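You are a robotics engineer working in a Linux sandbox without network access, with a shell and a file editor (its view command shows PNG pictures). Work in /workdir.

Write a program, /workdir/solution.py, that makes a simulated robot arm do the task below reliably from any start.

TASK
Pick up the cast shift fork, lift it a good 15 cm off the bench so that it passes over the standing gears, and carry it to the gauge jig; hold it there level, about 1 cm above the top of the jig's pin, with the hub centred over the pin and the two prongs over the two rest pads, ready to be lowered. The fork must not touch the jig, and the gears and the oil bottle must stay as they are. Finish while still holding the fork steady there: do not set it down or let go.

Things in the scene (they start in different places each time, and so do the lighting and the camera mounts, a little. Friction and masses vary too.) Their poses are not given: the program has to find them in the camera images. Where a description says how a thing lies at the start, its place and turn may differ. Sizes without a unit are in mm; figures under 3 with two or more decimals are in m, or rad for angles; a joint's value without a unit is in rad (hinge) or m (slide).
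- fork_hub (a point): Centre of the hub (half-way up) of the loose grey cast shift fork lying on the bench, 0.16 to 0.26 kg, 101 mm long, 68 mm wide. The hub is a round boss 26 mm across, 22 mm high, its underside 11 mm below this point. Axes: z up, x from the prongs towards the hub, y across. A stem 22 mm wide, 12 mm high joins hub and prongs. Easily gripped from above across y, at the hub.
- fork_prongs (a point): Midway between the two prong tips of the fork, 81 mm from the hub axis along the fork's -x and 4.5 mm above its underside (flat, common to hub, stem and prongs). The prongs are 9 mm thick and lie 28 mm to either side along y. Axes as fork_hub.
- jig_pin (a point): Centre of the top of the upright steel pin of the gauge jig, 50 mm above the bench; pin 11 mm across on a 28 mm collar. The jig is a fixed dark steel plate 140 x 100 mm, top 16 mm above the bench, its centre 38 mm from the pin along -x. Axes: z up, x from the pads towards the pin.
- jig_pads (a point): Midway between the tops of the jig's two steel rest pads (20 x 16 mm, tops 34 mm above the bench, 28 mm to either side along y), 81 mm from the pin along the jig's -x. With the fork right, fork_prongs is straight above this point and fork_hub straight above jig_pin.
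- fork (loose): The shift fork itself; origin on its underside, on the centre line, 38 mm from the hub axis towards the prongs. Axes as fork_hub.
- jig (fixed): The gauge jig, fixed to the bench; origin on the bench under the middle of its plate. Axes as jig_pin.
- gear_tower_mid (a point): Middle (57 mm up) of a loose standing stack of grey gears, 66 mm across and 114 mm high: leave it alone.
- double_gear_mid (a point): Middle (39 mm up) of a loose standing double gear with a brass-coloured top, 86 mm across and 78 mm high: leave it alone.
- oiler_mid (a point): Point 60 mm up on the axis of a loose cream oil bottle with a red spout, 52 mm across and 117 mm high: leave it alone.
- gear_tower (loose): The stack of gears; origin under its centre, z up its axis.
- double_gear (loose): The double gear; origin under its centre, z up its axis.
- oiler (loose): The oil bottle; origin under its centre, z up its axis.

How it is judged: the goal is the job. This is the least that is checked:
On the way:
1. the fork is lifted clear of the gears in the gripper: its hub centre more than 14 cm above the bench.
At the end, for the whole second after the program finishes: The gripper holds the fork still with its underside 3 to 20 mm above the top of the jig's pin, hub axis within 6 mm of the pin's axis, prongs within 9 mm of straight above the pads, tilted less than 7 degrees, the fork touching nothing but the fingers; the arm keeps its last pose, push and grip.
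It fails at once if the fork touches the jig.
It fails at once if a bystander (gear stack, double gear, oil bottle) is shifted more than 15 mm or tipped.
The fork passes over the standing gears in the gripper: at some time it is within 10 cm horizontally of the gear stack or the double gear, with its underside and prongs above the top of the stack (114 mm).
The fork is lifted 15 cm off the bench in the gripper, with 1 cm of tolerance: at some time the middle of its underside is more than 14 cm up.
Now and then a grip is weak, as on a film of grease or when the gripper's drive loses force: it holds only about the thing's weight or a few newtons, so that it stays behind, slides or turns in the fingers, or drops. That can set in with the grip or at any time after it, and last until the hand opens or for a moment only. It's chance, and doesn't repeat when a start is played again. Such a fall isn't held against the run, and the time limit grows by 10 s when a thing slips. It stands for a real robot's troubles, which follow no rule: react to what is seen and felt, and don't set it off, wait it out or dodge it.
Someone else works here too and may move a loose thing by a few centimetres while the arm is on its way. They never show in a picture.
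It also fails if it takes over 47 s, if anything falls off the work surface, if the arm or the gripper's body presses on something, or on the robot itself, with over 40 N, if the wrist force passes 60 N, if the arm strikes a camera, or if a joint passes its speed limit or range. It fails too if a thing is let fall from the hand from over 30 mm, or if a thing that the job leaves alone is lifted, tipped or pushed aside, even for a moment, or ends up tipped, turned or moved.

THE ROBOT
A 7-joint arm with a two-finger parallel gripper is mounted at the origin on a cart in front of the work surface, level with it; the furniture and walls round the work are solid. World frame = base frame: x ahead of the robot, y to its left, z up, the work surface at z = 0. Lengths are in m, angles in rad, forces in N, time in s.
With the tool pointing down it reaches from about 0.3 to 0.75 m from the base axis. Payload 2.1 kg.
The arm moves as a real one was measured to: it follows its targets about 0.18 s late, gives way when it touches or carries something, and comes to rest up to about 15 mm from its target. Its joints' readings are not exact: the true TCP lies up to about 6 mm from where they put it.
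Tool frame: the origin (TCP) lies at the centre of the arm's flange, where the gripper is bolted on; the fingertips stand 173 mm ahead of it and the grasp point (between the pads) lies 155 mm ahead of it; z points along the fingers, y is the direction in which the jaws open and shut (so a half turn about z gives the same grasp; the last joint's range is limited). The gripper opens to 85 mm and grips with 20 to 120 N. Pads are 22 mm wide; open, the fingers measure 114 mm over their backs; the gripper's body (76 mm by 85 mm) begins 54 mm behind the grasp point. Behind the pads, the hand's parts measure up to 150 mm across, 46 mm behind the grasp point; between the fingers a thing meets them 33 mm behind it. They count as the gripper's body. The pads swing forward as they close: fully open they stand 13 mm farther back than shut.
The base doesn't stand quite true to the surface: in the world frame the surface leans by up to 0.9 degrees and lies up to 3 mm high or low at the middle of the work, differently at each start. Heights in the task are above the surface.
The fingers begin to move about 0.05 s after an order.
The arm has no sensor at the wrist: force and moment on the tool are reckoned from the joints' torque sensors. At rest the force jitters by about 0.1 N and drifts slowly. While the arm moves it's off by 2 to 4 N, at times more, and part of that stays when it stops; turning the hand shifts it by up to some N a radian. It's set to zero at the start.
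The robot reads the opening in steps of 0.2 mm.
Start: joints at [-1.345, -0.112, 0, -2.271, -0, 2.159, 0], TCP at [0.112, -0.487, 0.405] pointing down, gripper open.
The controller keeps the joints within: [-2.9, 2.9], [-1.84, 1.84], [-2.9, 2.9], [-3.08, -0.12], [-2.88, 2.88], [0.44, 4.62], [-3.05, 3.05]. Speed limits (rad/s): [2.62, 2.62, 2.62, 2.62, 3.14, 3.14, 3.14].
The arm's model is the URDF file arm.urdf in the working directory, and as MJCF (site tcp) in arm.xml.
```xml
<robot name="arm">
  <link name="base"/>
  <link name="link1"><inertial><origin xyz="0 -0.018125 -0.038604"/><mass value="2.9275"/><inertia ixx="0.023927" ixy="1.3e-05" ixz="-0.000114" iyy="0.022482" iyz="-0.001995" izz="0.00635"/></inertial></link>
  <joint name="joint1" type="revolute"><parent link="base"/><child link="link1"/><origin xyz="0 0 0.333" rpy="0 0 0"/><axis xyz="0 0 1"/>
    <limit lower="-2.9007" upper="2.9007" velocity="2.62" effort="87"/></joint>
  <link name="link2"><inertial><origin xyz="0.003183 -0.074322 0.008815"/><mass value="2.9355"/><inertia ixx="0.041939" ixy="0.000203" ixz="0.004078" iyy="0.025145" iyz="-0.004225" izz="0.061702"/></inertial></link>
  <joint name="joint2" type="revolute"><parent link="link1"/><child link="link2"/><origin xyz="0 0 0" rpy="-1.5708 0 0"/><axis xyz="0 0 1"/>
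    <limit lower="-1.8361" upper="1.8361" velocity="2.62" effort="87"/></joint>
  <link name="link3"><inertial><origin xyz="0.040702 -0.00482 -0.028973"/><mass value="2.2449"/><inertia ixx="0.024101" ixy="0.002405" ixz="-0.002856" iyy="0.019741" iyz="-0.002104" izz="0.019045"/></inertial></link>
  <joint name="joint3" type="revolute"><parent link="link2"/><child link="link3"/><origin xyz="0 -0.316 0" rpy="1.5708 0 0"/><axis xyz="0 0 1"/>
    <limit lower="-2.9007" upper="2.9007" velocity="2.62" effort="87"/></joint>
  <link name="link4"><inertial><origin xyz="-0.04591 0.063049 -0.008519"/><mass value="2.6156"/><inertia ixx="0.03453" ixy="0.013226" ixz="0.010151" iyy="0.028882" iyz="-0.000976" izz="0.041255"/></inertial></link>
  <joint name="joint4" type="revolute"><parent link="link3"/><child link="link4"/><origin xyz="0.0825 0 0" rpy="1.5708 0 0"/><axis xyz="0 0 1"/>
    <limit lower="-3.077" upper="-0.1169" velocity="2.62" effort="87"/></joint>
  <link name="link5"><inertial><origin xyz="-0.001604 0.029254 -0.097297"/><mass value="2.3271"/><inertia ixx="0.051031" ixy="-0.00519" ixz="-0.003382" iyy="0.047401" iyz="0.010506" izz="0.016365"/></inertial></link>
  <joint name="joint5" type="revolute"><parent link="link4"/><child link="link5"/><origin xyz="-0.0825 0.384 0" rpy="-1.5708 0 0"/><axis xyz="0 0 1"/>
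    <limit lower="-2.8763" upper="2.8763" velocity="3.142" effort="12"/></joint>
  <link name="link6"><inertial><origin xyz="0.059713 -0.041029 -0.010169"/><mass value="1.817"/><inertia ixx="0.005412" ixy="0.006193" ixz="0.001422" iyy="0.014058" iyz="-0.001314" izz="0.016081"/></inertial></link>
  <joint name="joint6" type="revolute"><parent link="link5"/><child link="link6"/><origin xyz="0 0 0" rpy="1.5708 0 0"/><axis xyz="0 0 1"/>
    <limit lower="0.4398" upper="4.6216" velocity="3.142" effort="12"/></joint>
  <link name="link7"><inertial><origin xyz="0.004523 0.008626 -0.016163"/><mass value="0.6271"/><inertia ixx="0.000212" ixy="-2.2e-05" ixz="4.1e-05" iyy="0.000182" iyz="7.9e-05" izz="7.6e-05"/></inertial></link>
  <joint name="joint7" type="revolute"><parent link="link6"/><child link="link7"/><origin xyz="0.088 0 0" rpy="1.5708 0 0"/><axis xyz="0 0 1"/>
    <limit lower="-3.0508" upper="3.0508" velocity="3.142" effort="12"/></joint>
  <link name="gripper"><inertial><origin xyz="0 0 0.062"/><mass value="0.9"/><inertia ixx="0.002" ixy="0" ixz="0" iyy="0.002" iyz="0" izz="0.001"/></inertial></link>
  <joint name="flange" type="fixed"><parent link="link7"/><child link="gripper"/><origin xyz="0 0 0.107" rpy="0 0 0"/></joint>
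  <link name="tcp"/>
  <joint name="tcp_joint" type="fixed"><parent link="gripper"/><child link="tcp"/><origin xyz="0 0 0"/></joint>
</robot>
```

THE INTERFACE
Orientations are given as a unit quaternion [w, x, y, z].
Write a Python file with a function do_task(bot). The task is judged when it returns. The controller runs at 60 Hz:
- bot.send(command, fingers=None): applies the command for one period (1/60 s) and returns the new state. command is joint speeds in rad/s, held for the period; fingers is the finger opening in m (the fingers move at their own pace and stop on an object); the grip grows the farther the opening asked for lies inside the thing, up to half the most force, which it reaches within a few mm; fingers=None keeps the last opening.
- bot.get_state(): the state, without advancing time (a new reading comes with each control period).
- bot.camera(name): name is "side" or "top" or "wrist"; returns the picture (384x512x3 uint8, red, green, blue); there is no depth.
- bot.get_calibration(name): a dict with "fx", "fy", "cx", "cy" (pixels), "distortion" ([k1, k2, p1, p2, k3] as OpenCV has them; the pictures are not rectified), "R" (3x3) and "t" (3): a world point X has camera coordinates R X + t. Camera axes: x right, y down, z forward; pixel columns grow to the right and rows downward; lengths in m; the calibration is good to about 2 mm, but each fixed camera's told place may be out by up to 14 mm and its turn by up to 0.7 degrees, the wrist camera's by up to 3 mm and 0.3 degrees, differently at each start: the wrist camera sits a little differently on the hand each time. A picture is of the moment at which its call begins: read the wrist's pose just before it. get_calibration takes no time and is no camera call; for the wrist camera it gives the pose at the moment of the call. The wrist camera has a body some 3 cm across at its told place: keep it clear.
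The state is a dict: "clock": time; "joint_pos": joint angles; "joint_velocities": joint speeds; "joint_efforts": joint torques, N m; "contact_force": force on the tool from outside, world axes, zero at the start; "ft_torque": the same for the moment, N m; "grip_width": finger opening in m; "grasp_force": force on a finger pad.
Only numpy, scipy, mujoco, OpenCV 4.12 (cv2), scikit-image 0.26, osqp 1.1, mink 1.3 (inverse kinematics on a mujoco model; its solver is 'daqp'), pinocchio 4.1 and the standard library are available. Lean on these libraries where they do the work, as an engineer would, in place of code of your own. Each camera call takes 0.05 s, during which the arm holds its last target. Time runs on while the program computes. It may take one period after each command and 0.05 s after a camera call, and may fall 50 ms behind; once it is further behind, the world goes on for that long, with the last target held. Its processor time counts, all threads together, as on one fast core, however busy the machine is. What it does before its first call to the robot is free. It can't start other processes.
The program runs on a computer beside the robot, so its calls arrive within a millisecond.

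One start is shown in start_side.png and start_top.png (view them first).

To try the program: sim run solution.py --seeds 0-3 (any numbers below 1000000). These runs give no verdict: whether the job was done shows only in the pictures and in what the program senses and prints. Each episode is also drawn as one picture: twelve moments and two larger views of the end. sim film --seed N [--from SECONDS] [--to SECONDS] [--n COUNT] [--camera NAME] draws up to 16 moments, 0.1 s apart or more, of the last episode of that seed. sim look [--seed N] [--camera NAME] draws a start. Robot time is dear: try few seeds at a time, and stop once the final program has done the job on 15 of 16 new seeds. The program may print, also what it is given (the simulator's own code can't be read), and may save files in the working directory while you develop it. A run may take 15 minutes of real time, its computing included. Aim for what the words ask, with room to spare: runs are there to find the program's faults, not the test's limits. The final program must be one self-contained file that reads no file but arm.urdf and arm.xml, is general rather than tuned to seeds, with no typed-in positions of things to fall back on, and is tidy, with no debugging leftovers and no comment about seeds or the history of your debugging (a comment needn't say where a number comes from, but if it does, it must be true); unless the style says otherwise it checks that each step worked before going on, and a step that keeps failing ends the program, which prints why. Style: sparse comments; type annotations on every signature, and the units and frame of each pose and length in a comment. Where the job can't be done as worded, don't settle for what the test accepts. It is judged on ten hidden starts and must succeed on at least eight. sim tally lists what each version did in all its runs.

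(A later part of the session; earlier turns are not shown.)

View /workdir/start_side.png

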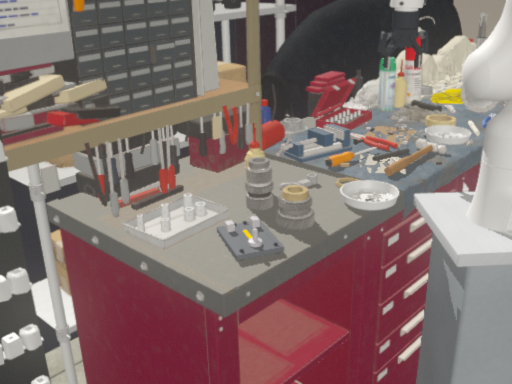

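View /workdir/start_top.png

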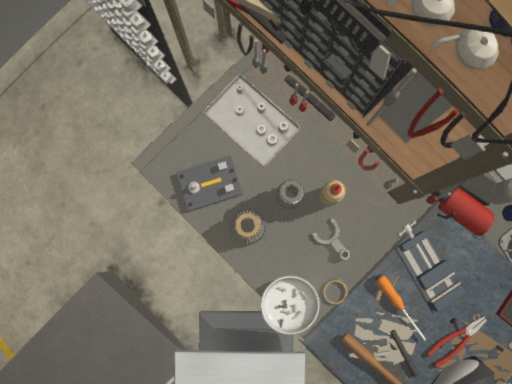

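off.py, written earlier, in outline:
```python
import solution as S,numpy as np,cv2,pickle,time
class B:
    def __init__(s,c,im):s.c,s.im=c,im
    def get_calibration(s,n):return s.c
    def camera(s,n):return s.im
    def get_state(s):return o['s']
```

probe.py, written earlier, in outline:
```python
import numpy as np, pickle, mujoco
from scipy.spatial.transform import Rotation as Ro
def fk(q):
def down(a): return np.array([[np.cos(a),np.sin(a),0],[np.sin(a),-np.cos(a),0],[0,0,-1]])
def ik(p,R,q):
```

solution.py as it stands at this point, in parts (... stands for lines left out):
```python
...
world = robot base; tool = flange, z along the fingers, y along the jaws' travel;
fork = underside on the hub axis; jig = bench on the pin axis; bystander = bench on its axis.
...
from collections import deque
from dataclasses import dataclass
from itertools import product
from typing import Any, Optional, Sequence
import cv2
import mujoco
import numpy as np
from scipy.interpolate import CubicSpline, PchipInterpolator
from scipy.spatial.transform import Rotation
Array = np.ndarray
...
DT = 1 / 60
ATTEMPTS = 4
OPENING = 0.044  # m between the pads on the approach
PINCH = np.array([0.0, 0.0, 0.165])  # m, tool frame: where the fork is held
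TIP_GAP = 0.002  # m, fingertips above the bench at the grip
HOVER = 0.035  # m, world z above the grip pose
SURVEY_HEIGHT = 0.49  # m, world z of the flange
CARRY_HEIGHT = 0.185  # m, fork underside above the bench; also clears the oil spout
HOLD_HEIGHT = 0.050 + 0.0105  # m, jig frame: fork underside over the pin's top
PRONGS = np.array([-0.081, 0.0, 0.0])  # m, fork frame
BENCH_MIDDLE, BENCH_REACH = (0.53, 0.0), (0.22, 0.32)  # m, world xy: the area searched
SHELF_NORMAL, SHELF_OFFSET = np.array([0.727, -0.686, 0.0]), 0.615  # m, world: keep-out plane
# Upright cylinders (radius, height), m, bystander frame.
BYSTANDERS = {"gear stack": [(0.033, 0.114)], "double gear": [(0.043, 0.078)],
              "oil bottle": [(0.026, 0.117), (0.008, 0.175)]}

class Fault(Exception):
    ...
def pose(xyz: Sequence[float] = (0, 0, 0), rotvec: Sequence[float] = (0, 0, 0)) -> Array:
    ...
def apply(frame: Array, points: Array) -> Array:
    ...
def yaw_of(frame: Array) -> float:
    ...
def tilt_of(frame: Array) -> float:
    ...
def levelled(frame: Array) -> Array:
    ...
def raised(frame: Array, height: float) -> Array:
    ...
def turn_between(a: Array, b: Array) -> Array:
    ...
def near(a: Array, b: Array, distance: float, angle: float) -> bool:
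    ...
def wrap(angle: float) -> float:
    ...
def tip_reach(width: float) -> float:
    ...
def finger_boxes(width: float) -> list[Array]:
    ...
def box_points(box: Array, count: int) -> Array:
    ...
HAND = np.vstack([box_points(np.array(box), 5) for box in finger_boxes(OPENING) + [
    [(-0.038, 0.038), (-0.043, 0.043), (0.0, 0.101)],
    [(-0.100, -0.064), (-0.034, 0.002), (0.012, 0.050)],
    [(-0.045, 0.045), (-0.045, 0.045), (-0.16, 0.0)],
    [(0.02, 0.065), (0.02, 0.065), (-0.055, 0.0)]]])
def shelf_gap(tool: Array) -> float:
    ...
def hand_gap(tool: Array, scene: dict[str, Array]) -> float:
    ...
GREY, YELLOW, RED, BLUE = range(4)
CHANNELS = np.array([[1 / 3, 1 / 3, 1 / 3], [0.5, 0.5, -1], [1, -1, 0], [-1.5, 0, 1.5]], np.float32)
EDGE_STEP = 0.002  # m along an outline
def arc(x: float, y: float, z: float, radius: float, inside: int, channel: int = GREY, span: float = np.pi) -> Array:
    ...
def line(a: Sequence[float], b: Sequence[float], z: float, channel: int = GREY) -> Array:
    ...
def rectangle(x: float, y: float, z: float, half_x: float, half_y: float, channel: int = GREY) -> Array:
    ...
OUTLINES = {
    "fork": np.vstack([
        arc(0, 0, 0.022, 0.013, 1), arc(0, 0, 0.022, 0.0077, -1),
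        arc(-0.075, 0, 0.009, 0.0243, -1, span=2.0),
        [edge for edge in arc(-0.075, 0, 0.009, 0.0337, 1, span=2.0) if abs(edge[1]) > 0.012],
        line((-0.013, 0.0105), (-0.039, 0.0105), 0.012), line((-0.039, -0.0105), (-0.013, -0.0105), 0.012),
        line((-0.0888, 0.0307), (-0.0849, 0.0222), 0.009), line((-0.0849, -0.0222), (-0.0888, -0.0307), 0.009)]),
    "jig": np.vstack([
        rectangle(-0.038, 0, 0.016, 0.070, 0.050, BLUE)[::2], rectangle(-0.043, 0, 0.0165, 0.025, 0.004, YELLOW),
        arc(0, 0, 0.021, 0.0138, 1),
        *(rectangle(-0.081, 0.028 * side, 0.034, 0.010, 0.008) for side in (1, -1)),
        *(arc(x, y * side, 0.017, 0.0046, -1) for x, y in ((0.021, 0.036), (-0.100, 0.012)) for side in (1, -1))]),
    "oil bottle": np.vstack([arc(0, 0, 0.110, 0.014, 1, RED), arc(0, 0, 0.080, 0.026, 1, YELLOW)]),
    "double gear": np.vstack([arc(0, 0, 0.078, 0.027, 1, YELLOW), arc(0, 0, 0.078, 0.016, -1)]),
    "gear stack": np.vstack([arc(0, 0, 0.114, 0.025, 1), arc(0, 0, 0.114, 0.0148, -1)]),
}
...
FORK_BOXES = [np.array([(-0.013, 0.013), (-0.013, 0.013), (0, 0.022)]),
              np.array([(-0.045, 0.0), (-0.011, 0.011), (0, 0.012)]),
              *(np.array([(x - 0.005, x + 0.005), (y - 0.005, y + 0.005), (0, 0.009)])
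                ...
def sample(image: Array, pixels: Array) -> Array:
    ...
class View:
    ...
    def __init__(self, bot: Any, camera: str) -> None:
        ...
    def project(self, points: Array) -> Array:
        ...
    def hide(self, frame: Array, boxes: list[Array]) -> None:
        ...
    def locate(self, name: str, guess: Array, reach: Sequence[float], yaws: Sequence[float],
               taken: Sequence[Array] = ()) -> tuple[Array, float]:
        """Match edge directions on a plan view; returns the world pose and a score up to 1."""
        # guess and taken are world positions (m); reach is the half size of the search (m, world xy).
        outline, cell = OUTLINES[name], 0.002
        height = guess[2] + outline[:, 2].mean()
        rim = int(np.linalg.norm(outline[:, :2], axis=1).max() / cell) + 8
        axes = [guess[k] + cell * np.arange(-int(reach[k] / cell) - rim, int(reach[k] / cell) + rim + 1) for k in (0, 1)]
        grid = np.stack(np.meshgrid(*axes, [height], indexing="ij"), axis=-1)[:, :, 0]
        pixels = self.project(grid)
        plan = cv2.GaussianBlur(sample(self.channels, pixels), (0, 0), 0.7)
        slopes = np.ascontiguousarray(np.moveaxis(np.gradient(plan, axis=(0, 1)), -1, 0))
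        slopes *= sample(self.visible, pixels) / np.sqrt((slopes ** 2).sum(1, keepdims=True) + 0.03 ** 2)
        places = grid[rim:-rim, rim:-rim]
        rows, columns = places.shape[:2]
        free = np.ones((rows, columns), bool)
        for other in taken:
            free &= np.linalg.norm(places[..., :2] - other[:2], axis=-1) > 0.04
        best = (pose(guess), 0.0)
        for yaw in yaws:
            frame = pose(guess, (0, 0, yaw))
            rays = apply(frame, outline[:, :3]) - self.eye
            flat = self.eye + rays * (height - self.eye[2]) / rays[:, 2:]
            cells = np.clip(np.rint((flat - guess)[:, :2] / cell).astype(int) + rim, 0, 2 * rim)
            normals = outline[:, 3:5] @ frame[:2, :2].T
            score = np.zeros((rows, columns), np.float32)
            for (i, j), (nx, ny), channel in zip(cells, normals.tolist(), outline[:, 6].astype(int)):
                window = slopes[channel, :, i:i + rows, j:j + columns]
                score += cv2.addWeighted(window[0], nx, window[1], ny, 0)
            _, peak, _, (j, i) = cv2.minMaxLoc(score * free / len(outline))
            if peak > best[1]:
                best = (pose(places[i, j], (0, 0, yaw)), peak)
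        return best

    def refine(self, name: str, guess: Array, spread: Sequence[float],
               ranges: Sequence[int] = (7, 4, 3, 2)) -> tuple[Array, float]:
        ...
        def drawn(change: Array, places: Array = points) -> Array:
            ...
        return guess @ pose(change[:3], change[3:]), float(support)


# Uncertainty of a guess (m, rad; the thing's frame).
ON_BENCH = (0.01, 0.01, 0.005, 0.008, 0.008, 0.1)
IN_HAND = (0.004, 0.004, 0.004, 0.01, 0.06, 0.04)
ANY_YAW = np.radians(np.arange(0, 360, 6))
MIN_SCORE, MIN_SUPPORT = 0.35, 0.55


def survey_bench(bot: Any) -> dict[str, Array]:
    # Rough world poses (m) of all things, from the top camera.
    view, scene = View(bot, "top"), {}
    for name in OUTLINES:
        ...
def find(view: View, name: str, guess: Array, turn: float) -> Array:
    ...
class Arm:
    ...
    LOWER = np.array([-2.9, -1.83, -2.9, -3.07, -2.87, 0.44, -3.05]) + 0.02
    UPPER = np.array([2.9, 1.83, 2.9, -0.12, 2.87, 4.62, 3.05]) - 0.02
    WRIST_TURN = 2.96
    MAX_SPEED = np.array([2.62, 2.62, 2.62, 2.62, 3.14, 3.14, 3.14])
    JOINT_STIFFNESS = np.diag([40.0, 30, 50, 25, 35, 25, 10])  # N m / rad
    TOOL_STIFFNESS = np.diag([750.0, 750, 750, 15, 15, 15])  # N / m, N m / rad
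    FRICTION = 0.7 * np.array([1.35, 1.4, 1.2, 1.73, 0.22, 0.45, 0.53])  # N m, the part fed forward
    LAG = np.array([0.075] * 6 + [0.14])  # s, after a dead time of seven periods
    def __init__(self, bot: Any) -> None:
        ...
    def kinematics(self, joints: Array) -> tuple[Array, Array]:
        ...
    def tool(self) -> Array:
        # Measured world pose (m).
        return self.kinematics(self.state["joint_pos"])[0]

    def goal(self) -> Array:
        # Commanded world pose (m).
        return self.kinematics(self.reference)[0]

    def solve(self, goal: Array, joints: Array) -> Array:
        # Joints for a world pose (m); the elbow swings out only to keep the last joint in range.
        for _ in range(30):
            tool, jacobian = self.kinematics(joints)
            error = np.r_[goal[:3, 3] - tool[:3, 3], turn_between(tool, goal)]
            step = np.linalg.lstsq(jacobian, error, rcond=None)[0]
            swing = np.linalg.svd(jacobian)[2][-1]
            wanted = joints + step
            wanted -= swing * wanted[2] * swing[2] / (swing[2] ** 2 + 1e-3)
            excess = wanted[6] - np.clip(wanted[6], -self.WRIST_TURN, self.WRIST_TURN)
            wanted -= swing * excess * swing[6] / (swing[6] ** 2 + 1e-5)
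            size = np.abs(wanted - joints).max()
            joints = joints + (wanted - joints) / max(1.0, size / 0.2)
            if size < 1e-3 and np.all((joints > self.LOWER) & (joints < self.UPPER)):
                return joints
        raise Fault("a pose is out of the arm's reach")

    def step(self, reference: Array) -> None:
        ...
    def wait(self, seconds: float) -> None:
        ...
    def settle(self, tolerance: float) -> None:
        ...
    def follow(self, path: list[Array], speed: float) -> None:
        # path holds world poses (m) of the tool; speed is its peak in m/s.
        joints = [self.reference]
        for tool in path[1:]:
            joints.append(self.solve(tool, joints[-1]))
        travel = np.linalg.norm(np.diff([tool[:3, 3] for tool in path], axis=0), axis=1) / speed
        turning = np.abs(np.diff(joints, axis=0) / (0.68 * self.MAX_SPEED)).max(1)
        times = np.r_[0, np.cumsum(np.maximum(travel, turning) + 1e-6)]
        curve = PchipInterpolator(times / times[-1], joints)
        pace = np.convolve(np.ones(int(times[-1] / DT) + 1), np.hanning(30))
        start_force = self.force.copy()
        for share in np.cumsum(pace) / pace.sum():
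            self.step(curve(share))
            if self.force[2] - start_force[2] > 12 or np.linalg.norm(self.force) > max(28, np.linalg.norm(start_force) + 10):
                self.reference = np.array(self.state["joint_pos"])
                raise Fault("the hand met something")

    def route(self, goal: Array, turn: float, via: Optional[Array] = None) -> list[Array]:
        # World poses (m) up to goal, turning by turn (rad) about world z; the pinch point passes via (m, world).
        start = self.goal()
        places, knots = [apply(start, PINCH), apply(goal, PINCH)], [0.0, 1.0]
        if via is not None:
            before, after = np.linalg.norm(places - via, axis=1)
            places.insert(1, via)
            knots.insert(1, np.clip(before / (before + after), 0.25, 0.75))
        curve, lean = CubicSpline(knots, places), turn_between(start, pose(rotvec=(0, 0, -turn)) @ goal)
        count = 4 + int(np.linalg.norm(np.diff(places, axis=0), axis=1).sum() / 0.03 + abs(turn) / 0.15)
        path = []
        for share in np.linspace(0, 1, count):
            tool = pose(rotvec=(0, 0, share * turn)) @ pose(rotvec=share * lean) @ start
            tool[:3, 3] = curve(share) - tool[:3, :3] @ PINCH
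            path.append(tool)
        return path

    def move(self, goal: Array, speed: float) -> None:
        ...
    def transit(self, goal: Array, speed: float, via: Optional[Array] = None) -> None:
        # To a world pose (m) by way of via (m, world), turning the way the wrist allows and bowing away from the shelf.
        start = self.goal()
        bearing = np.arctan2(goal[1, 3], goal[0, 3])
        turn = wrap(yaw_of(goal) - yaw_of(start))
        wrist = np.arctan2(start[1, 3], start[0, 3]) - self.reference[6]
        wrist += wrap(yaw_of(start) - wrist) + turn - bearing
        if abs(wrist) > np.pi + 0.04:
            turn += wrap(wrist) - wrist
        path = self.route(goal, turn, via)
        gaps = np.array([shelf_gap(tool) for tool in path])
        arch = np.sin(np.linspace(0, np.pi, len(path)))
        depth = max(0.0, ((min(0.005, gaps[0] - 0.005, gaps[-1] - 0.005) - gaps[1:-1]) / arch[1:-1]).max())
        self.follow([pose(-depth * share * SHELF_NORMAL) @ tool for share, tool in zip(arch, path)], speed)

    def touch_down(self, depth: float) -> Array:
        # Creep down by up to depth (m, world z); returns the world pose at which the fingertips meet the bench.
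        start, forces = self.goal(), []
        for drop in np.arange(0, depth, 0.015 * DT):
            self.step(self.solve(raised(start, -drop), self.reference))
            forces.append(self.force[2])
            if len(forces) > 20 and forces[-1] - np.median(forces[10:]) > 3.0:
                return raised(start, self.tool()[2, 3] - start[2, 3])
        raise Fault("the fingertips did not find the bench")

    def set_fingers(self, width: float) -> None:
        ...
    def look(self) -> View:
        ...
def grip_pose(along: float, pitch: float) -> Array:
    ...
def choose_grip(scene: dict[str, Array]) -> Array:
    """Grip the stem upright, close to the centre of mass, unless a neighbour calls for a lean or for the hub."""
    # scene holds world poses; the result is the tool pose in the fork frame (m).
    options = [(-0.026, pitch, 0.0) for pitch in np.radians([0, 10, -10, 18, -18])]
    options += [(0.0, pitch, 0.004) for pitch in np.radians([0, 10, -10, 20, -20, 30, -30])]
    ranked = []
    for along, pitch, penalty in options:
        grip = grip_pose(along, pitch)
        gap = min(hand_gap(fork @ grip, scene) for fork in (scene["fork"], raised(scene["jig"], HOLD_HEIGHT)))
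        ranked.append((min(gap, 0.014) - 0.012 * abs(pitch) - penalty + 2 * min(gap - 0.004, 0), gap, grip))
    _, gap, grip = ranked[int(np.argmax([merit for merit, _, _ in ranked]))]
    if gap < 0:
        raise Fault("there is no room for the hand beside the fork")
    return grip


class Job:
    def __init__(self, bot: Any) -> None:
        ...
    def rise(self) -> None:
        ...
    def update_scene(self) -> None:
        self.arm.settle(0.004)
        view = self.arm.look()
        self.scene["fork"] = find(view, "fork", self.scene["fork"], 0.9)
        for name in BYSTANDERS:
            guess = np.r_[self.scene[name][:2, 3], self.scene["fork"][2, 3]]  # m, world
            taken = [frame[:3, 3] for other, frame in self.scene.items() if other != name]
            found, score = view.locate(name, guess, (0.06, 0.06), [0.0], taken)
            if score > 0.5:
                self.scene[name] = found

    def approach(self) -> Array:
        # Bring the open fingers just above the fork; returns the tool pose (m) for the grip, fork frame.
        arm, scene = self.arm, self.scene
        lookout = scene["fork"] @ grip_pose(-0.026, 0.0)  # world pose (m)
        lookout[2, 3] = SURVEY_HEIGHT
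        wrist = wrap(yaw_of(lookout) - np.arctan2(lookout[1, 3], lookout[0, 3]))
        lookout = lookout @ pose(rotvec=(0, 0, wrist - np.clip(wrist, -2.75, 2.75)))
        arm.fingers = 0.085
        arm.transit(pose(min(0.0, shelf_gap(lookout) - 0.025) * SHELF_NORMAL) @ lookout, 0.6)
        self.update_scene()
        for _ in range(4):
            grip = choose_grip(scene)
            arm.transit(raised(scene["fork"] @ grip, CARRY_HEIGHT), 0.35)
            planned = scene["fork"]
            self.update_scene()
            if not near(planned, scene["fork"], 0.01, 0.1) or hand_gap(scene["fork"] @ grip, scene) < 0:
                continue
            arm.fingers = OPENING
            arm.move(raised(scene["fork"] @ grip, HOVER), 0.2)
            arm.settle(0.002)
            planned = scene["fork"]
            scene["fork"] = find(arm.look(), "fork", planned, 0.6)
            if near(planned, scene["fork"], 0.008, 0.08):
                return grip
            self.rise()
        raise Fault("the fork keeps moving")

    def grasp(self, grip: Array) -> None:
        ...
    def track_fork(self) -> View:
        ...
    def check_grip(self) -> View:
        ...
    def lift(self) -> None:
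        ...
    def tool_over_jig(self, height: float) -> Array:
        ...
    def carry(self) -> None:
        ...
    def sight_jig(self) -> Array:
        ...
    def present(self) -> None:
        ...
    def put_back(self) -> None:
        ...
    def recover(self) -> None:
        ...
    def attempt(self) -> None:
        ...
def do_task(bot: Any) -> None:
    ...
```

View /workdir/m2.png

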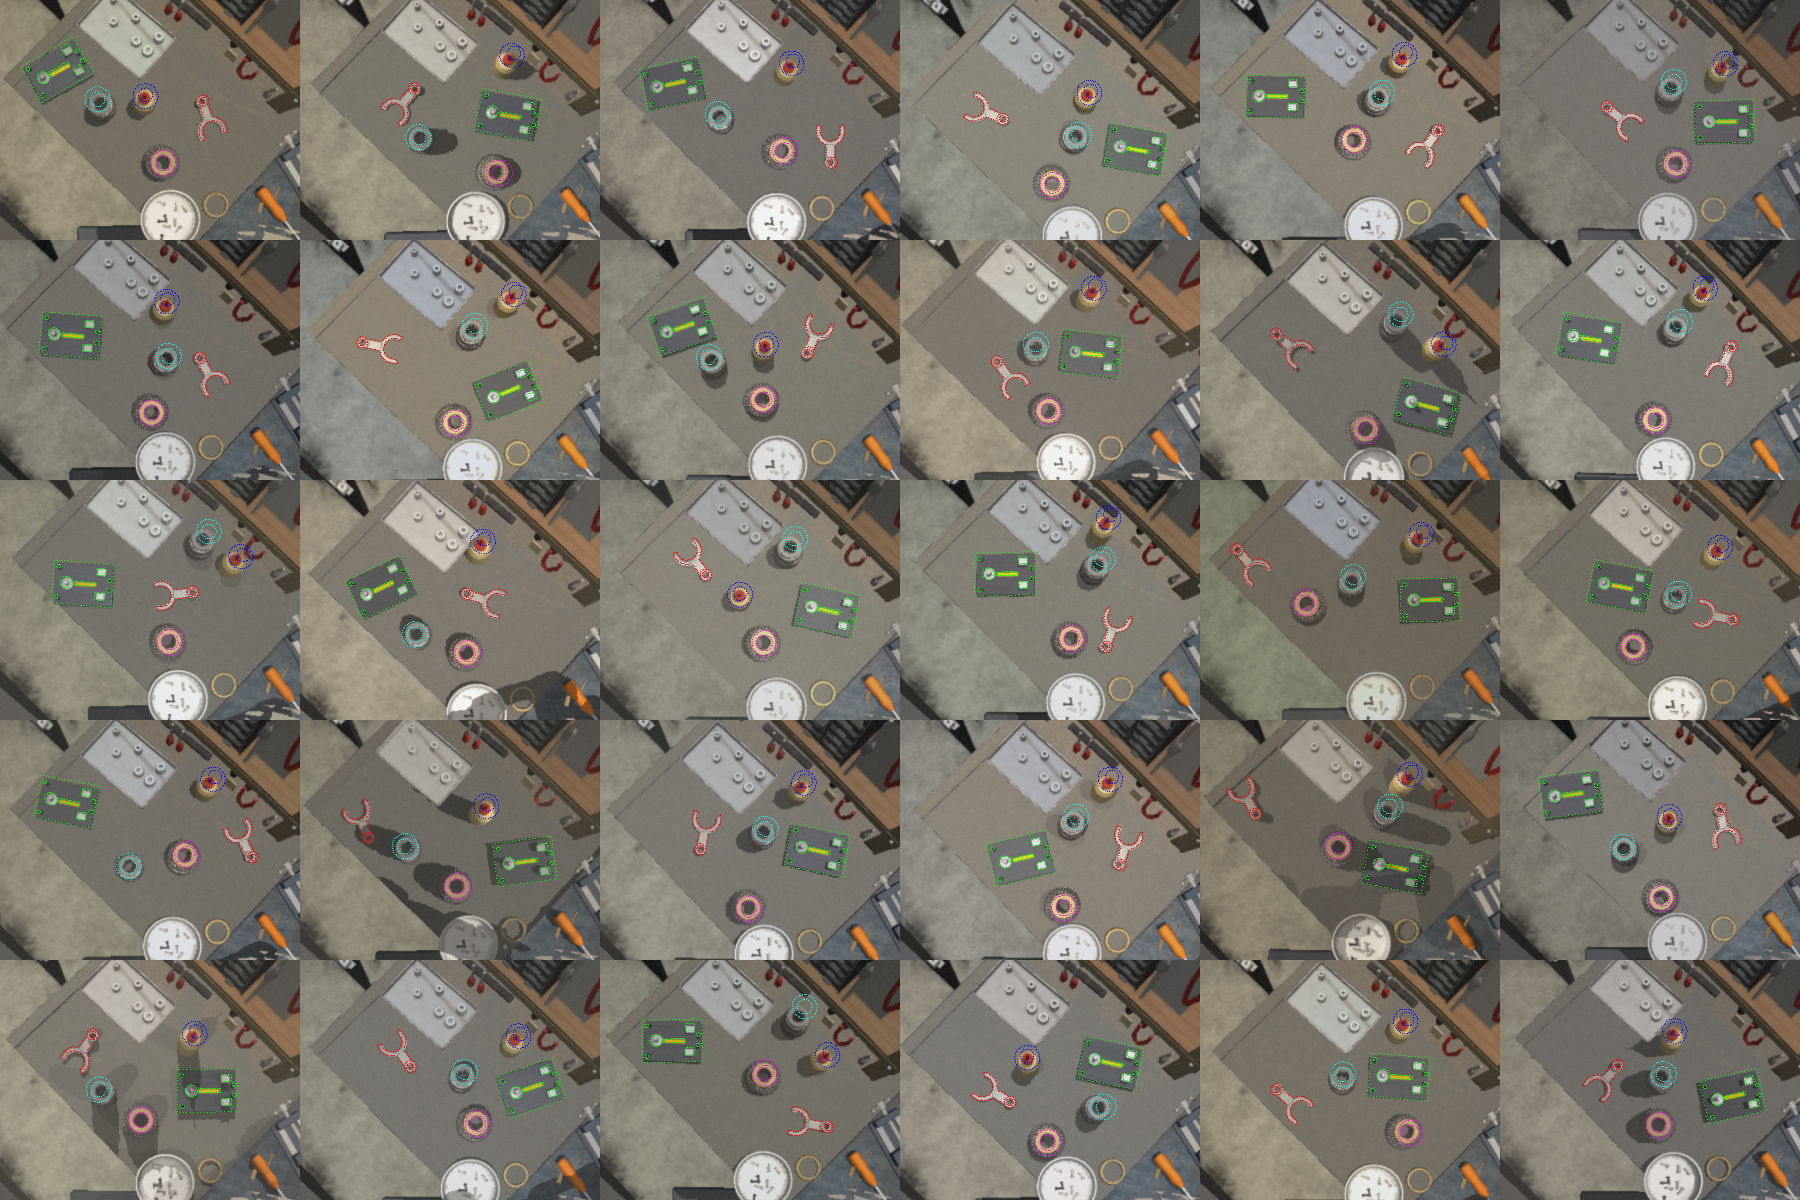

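```bash
cd /workdir; python3 - <<'E'
s=open('solution.py').read()
s=s.replace("best = (pose(places[i, j], (0, 0, yaw)), peak)","best = (pose(np.r_[places[i, j, :2], guess[2]], (0, 0, yaw)), peak)")
s=s.replace("outline, cell = OUTLINES[name], 0.002","outline, cell = OUTLINES[name][::2], 0.002").replace("MIN_SCORE, MIN_SUPPORT = 0.35","MIN_SCORE, MIN_SUPPORT = 0.5").replace("if score > 0.5:","if score > 0.6:")
open('solution.py','w').write(s)
E
python3 off.py
cat > kin.py <<'E'
from off import *
SC=pickle.load(open('d/sc.pk','rb'))
for s,sc in SC.items():
    j=S.Job(B(0,0));a=j.arm;Q=[]
    def step(r):a.reference=r;Q.append(r);a.state=dict(a.state,joint_pos=r)
    a.step=step;j.scene=sc;j.update_scene=lambda:a.wait(.5);a.look=lambda:0;j.check_grip=lambda:0;S.find=lambda v,n,g,t:g
    try:
        g=j.approach();a.move(sc['fork']@g,.1);j.in_hand=np.linalg.inv(g);j.lift();n=len(Q);j.carry();a.move(j.tool_over_jig(.06),.2);j.rise();n2=len(Q);a.transit(j.home,.6)
    except S.Fault as e:print(s,e,len(Q));continue
    Q=np.array(Q);T=[a.kinematics(q)[0] for q in Q]
    print(s,round(n2/60,1),(np.abs(np.diff(Q,axis=0))*60/a.MAX_SPEED).max().round(2),(np.abs(np.diff(Q,2,axis=0))*3600).max().round(),np.abs(Q[:,[2,4,6]]).max(0),round(min(S.hand_gap(t,sc) for t in T[::4]),3),round(min(np.linalg.norm(S.apply(t,S.PINCH)[:2]-sc[k][:2,3]) for t in T[n:n2] for k in('gear stack','double gear')),3))
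E
python3 kin.py
```

```text
1 [0.87, 0.87, 0.88, 0.92, 0.92, 0.52, 0.34, 0.51] 0.64 [-0.026 -0.     0.023  0.045] 0.64
2 [0.87, 0.88, 0.74, 0.93, 0.93, 0.51, 0.34, 0.49] 0.64 [-0.026 -0.     0.012  0.023] -0.77
3 [0.9, 0.83, 0.8, 0.93, 0.94, 0.5, 0.34, 0.41] 0.62 [-0.026 -0.     0.008  0.059] -2.58
4 [0.87, 0.87, 0.86, 0.91, 0.94, 0.52, 0.36, 0.38] 0.61 [-0.026 -0.     0.097  0.062] -2.09
5 [0.88, 0.76, 0.77, 0.94, 0.92, 0.51, 0.42, 0.37] 0.61 [-0.026 -0.     0.048  0.107] -0.11
6 [0.84, 0.85, 0.73, 0.93, 0.94, 0.48, 0.33, 0.39] 0.6 [-0.026 -0.     0.035  0.023] 0.76
7 [0.85, 0.89, 0.81, 0.92, 0.95, 0.5, 0.35, 0.5] 0.58 [ -0.027 -10.      0.016   0.079] 0.86
8 [0.9, 0.81, 0.75, 0.92, 0.89, 0.51, 0.4, 0.36] 0.6 [-0.026 -0.     0.098  0.053] 1.1
9 [0.8, 0.85, 0.85, 0.94, 0.95, 0.52, 0.38, 0.39] 0.63 [-0.025 18.     0.008  0.037] 3.09
10 [0.86, 0.81, 0.76, 0.94, 0.92, 0.49, 0.35, 0.48] 0.58 [ 0.001 10.     0.007  0.014] 0.5
11 [0.9, 0.84, 0.74, 0.91, 0.77, 0.52, 0.34, 0.41] 0.58 [-0.026 -0.     0.128  0.036] 0.64
12 [0.86, 0.81, 0.75, 0.94, 0.94, 0.51, 0.34, 0.39] 0.59 [ -0.027 -10.      0.033   0.063] 0.03
13 [0.89, 0.82, 0.74, 0.93, 0.83, 0.51, 0.31, 0.38] 0.62 [-0.025 10.     0.012  0.124] -1.16
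14 [0.87, 0.88, 0.8, 0.91, 0.94, 0.52, 0.35, 0.42] 0.62 [-0.026 -0.     0.012  0.04 ] 1.45
15 [0.83, 0.83, 0.92, 0.91, 0.89, 0.48, 0.36, 0.35] 0.61 [-0.026 -0.     0.055  0.052] -2.59
16 [0.86, 0.84, 0.73, 0.94, 0.93, 0.51, 0.35, 0.38] 0.59 [ -0.027 -18.      0.006   0.05 ] -3.1
17 [0.9, 0.87, 0.75, 0.92, 0.94, 0.5, 0.34, 0.41] 0.64 [-0.026 -0.     0.05   0.028] 0.41
18 [0.86, 0.85, 0.74, 0.93, 0.92, 0.51, 0.35, 0.4] 0.66 [-0.025 10.     0.027  0.049] -1.26
19 [0.91, 0.79, 0.77, 0.94, 0.95, 0.49, 0.35, 0.38] 0.63 [-0.025 18.     0.015  0.123] -2.14
20 [0.83, 0.81, 0.77, 0.93, 0.92, 0.41, 0.34, 0.38] 0.63 [-0.026 -0.     0.032  0.055] -2.98
21 [0.85, 0.83, 0.8, 0.94, 0.93, 0.49, 0.34, 0.39] 0.63 [-0.026 -0.     0.033  0.045] 2.81
22 [0.79, 0.87, 0.73, 0.94, 0.93, 0.49, 0.35, 0.37] 0.58 [-0.026 -0.     0.02   0.049] -2.98
23 [0.82, 0.85, 0.69, 0.93, 0.89, 0.48, 0.34, 0.4] 0.56 [-0.026 -0.     0.128  0.021] -2.9
24 [0.87, 0.88, 0.89, 0.92, 0.96, 0.5, 0.33, 0.38] 0.61 [ -0.027 -18.      0.007   0.076] 0.59
25 [0.88, 0.84, 0.76, 0.93, 0.92, 0.5, 0.33, 0.37] 0.61 [-0.026 -0.     0.03   0.023] -0.75
26 [0.82, 0.85, 0.79, 0.93, 0.94, 0.51, 0.33, 0.38] 0.59 [-0.026 -0.     0.054  0.023] -2.57
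27 [0.91, 0.76, 0.75, 0.95, 0.87, 0.5, 0.36, 0.4] 0.62 [-0.026 -0.     0.047  0.107] -1.22
28 [0.88, 0.87, 0.83, 0.93, 0.95, 0.53, 0.35, 0.39] 0.61 [ -0.027 -10.      0.009   0.007] -2.17
29 [0.86, 0.84, 0.78, 0.93, 0.9, 0.52, 0.36, 0.4] 0.6 [-0.026 -0.     0.045  0.02 ] 0.61
30 [0.86, 0.77, 0.78, 0.94, 0.9, 0.5, 0.32, 0.38] 0.6 [-0.026 -0.     0.022  0.041] -0.76
0 fork [ 0.5576 -0.2083  0.0016] 0.312 0.002 1.0 0.02 0.009 [array([0.468, 0.092]), array([ 0.414, -0.108]), array([ 0.512, -0.084])] [0.69, 0.33, 0.73, 0.22]
1 fork [ 0.5557 -0.2064 -0.0002] 0.315 0.005 0.98 0.02 0.009 [array([0.528, 0.004]), array([ 0.412, -0.108]), array([ 0.526, -0.098])] [0.93, 0.29, 0.77, 0.22]
2 fork [ 0.5543 -0.205   0.001 ] 0.317 0.007 0.96 0.02 0.009 [array([0.524, 0.048]), array([ 0.412, -0.112]), array([ 0.518, -0.106])] [0.75, 0.0, 0.35, 0.13]
3 fork [ 0.5541 -0.1999 -0.    ] 0.318 0.004 1.0 0.02 0.009 [array([0.524, 0.048]), array([ 0.4  , -0.144]), array([ 0.486, -0.106])] [0.96, 0.0, 0.13, 0.01]
4 fork [ 0.5493 -0.2053  0.0025] 0.319 0.006 0.98 0.02 0.009 [array([0.524, 0.048]), array([ 0.436, -0.128]), array([ 0.532, -0.072])] [0.59, 0.0, 0.25, 0.27]
5 fork [ 0.5514 -0.209   0.0003] 0.315 0.001 0.99 0.02 0.009 [array([ 0.574, -0.01 ]), array([ 0.408, -0.108]), array([ 0.552, -0.07 ])] [0.83, 0.21, 0.79, 0.73]
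6 fork [ 0.5519 -0.2061  0.0025] 0.317 0.002 0.98 0.02 0.008 [array([0.538, 0.03 ]), array([ 0.412, -0.098]), array([ 0.55, -0.07])] [0.61, 0.87, 0.34, 0.31]
7 jig [0.6166 0.1735 0.0008] 2.07 0.004 0.84 0.03 0.012 [array([0.544, 0.038]), array([ 0.416, -0.096]), array([ 0.554, -0.062])] [0.67, 0.78, 0.44, 0.71]
8 jig [0.6167 0.1754 0.0005] 2.065 0.002 0.97 0.03 0.013 [array([0.544, 0.036]), array([ 0.394, -0.084]), array([0.508, 0.012])] [0.9, 0.5, 0.0, 0.04]
9 jig [0.6151 0.1756 0.0004] 2.067 0.003 0.88 0.03 0.012 [array([0.574, 0.108]), array([ 0.394, -0.084]), array([0.542, 0.012])] [0.81, 0.28, 0.0, 0.0]
10 jig [0.6176 0.1709 0.0005] 2.065 0.003 0.84 0.03 0.011 [array([0.578, 0.102]), array([ 0.394, -0.084]), array([0.586, 0.008])] [0.84, 0.23, 0.0, 0.01]
1 11.9 0.59 8.0 [0.     0.0008 1.8291] 0.014 0.0
2 12.2 0.68 9.0 [0.     0.0008 1.71  ] 0.012 0.001
3 13.0 0.68 9.0 [0.    0.001 2.604] 0.008 0.001
4 12.8 0.67 9.0 [0.     0.0009 2.1337] 0.062 0.0
5 11.8 0.61 6.0 [0.     0.0006 1.3464] 0.037 0.002
6 11.8 0.67 9.0 [0.     0.0009 1.9993] 0.023 0.0
7 11.7 0.62 7.0 [0.     0.4796 1.5181] 0.016 0.001
8 12.3 0.68 9.0 [0.     0.0011 2.4046] 0.052 0.001
9 a pose is out of the arm's reach 258
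10 11.5 0.61 8.0 [0.     0.3186 1.4811] 0.007 0.001
11 12.5 0.67 9.0 [0.     0.0009 1.7839] 0.036 0.001
12 11.6 0.61 7.0 [0.     0.3146 1.4982] 0.025 0.001
13 12.1 0.68 9.0 [0.     0.2941 1.2076] 0.012 0.001
14 11.8 0.62 9.0 [0.     0.0008 1.781 ] 0.012 0.0
15 13.2 0.68 9.0 [0.     0.001  2.6126] 0.023 0.0
16 a pose is out of the arm's reach 137
17 12.7 0.68 9.0 [0.     0.0009 2.0163] 0.028 0.0
18 11.7 0.67 9.0 [0.     0.3341 1.3097] 0.027 0.001
19 12.7 0.68 9.0 [0.     0.8031 2.1833] 0.015 0.001
20 13.8 0.8 62.0 [0.3519 0.0343 2.9601] 0.032 0.001
21 11.9 0.68 9.0 [0.     0.0011 2.8312] 0.033 0.0
22 a pose is out of the arm's reach 249
23 13.4 0.68 9.0 [0.     0.0011 2.9108] 0.021 0.001
24 12.1 0.65 7.0 [0.     0.8003 1.893 ] 0.007 0.001
25 12.4 0.68 9.0 [0.     0.0009 1.9394] 0.023 0.001
26 13.4 0.68 9.0 [0.     0.001  2.5995] 0.023 0.0
27 11.8 0.64 8.0 [0.     0.0006 1.35  ] 0.047 0.001
28 12.9 0.68 9.0 [0.     0.2668 2.489 ] 0.007 0.001
29 11.8 0.67 9.0 [0.     0.0008 1.7759] 0.02 0.002
30 12.3 0.68 9.0 [0.     0.001  2.2698] 0.022 0.001
```

```bash
cd /workdir; cat > t.py <<'E'
from probe import *
np.set_printoptions(precision=2,suppress=True)
for r in(.43,.52,.62):
  for z in(.175,.36,.49):
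    q=np.array([0,0,0,-2.2,0,2.2,0]);o=[]
    for q3 in(0,0,0,.2,.4,.6,.8,1.):
        q[2]=q3;q=ik(np.array([r,0,z]),down(0),q);o.append(q[6])
    print(r,z,np.array(o[3:]),q)
E
python3 t.py
```

```text
0.43 0.175 [0.11 0.22 0.34 0.48 0.65] [-1.15  0.47  1.   -2.55 -0.92  2.64  0.65]
0.43 0.36 [-0.05 -0.11 -0.17 -0.25 -0.37] [-1.01 -0.46  1.   -2.53  0.49  2.2  -0.37]
0.43 0.49 [-0.07 -0.15 -0.24 -0.37 -0.63] [-1.33 -0.92  1.   -2.27  0.74  1.63 -0.63]
0.52 0.175 [0.13 0.26 0.39 0.53 0.67] [-1.06  0.73  1.   -2.24 -1.    2.41  0.67]
0.52 0.36 [0.   0.   0.   0.   0.01] [-1.    0.01  1.   -2.26 -0.01  2.26  0.01]
0.52 0.49 [-0.02 -0.04 -0.07 -0.1  -0.16] [-1.08 -0.24  1.   -2.05  0.21  1.92 -0.16]
0.62 0.175 [0.13 0.25 0.38 0.5  0.6 ] [-0.9   0.97  1.   -1.87 -1.04  2.2   0.6 ]
0.62 0.36 [0.04 0.09 0.15 0.21 0.3 ] [-0.89  0.48  1.   -1.86 -0.46  2.09  0.3 ]
0.62 0.49 [0.03 0.05 0.09 0.13 0.18] [-0.87  0.32  1.   -1.66 -0.28  1.83  0.18]
```

```bash
cd /workdir; python3 - <<'E'
s=open('solution.py').read()
a=s.index("    def solve(");b=s.index("    def step(")
s=s[:a]+'''    def solve(self, goal: Array, joints: Array, elbow: float) -> Array:
        # Joints for a world pose (m) with joint 3 at elbow (rad); the heading yields at the last joint's limit.
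        joints = np.r_[joints[:2], elbow, joints[3:]]
        for _ in range(20):
            tool, jacobian = self.kinematics(joints)
            jacobian[:, 2] = 0
            step = np.linalg.lstsq(jacobian, np.r_[goal[:3, 3] - tool[:3, 3], turn_between(tool, goal)], rcond=None)[0]
            joints += step
            if np.abs(step).max() < 1e-3:
                joints[6] = np.clip(joints[6], -self.WRIST_TURN, self.WRIST_TURN)
                if np.all((joints > self.LOWER) & (joints < self.UPPER)):
                    return joints
        raise Fault("a pose is out of the arm's reach")

    def wrist_after(self, goal: Array, turn: float) -> float:
        # Rough angle (rad) of the last joint at a world pose (m) reached by a turn (rad) about world z.
        start, bearing = self.goal(), np.arctan2(goal[1, 3], goal[0, 3])
        rough = self.reference[6] + bearing - np.arctan2(start[1, 3], start[0, 3]) - turn
        return rough + wrap(bearing - yaw_of(goal) - rough)

'''+s[b:]
s=s.replace('''        joints = [self.reference]
        for tool in path[1:]:
            joints.append(self.solve(tool, joints[-1]))
''','''        yaws = np.unwrap([yaw_of(tool) for tool in path])
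        wrist = self.wrist_after(path[-1], yaws[-1] - yaws[0])
        # Near the bench, swinging the elbow out adds to the last joint's range.
        elbows = np.linspace(self.reference[2], 1.4 * (np.clip(wrist, -2.8, 2.8) - wrist), len(path))
        joints = [self.reference]
        for tool, elbow in zip(path[1:], elbows[1:]):
            joints.append(self.solve(tool, joints[-1], elbow))
''')
a=s.index("        start = self.goal()\n        bearing =");b=s.index("        path = self.route(goal, turn, via)")
s=s[:a]+'''        turn = wrap(yaw_of(goal) - yaw_of(self.goal()))
        wrist = self.wrist_after(goal, turn)
        if abs(wrist) > np.pi + 0.05:
            turn += wrist - wrap(wrist)
'''+s[b:]
s=s.replace("self.solve(raised(start, -drop), self.reference)","self.solve(raised(start, -drop), self.reference, self.reference[2])")
s=s.replace("(-0.026, pitch","(STEM, pitch").replace("grip_pose(-0.026","grip_pose(STEM").replace("PRONGS = np","STEM = -0.025  # m, fork frame x: where the pads fit between hub and prongs\nPRONGS = np")
open('solution.py','w').write(s)
E
python3 kin.py | egrep '^(9|16|20|21|22|23) '
cat > hook.txt <<'E'

import pickle
np.set_printoptions(precision=1,suppress=True,linewidth=170)
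_LOG=[];_IM=[];_do=do_task;_ref=View.refine;_td=Arm.touch_down;_cg=choose_grip
class _B:
    def __init__(s,b):s.b=b;s.get_state=b.get_state;s.get_calibration=b.get_calibration
    def send(s,*a):r=s.b.send(*a);_LOG.append(r);return r
    def camera(s,n):c=s.b.get_calibration(n);i=s.b.camera(n);_IM.append([n,c,i,_LOG[-1] if _LOG else None,[]]);return i
def _r(s,n,g,*a):
    f,u=_ref(s,n,g,*a);_IM[-1][4].append((n,g,f,u));return f,u
View.refine=_r
def _t(s,d):
    z=s.goal()[2,3];r=_td(s,d);print('touch',round((z-r[2,3])*1e3,1),round((z-s.goal()[2,3])*1e3,1));return r
Arm.touch_down=_t
def choose_grip(sc):
    g=_cg(sc);print('grip',apply(g,PINCH)*1e3,np.degrees(np.arcsin(-g[0,2])).round(),round(hand_gap(sc['fork']@g,sc)*1e3));return g
def do_task(bot):
    name='d/r%d.pk'%(abs(bot.get_calibration('top')['t'][0])*1e7%1e5);print(name)
    try:_do(_B(bot))
    finally:
        print(' '.join('%s%.2f'%(n[0],u) for i in _IM for n,g,f,u in i[4]))
        pickle.dump((_LOG,_IM),open(name,'wb'))
E
cat solution.py hook.txt > dbg.py; sim run dbg.py --seeds 0-1
```

```text
9 12.4 0.68 18.0 [0.4036 1.1108 2.96  ] 0.008 0.001
16 13.5 0.68 37.0 [0.4327 0.5442 2.96  ] 0.005 0.0
20 13.5 0.68 9.0 [0.2572 0.2362 2.96  ] 0.031 0.001
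21 11.9 0.68 9.0 [0.0428 0.0369 2.8326] 0.034 0.0
22 13.3 0.68 9.0 [0.2644 0.2332 2.96  ] 0.021 0.0
23 13.3 0.68 9.0 [0.1546 0.1491 2.8799] 0.02 0.001
seed 0: stopped at 47.00 s: out of time (47.0 s, 1.07 s of it while the program computed)
  peaks (forces smoothed over 0.04 s; joint_speed as a share of its limit): {'wrist_N': 6.31, 'joint_speed': 0.58}
  printed:
    d/r31082.pk
    grip [-25.   -0.   10.1] -0.0 97
    touch 8.6 13.3
    Attempt 1 failed at 14.7 s: the fork is not seen in the fingers.
    touch 28.3 33.8
    grip [-25.   -0.   10.1] -0.0 98
    touch 8.6 14.3
    Attempt 2 failed at 38.3 s: the fork is not seen in the fingers.
    touch 28.3 34.3
    f0.95 f0.95 f0.97 f0.96 f0.95 f1.00 f0.98 f0.47 f0.48 f0.51 f0.50 f0.22 f0.97 f0.95 f0.97 f0.94 f0.95 f0.96 f0.97 f0.50 f0.41 f0.54 f0.41 f0.31
seed 1: ran (28.37 s, 0.65 s of it while the program computed)
  peaks (forces smoothed over 0.04 s; joint_speed as a share of its limit): {'wrist_N': 6.18, 'joint_speed': 0.5}
  printed:
    d/r23942.pk
    grip [-26.3  -0.   13.1] -18.0 15
    touch 10.8 14.5
    Holding the fork over the jig: hub 1.2 mm and prongs 0.9 mm from their places, tilt 0.5 degrees.
    f1.00 f0.91 f0.97 f0.94 f0.97 f0.85 f0.60 f0.60 f0.62 f0.38 f0.32 f0.73 j0.95 f0.87 j0.74 f0.96 j0.71 f0.96 j0.71 f0.92 j0.71 f0.92 j0.72 f0.96 j0.70 f0.95 j0.71 f0.93 j0.71 f0.93 j0.72 f0.90 j0.72 f0.92 j0.71
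seed 0 drawn, picture: /workdir/pics/film_4_0.png
seed 1 drawn, picture: /workdir/pics/film_4_1.png
2 run
```

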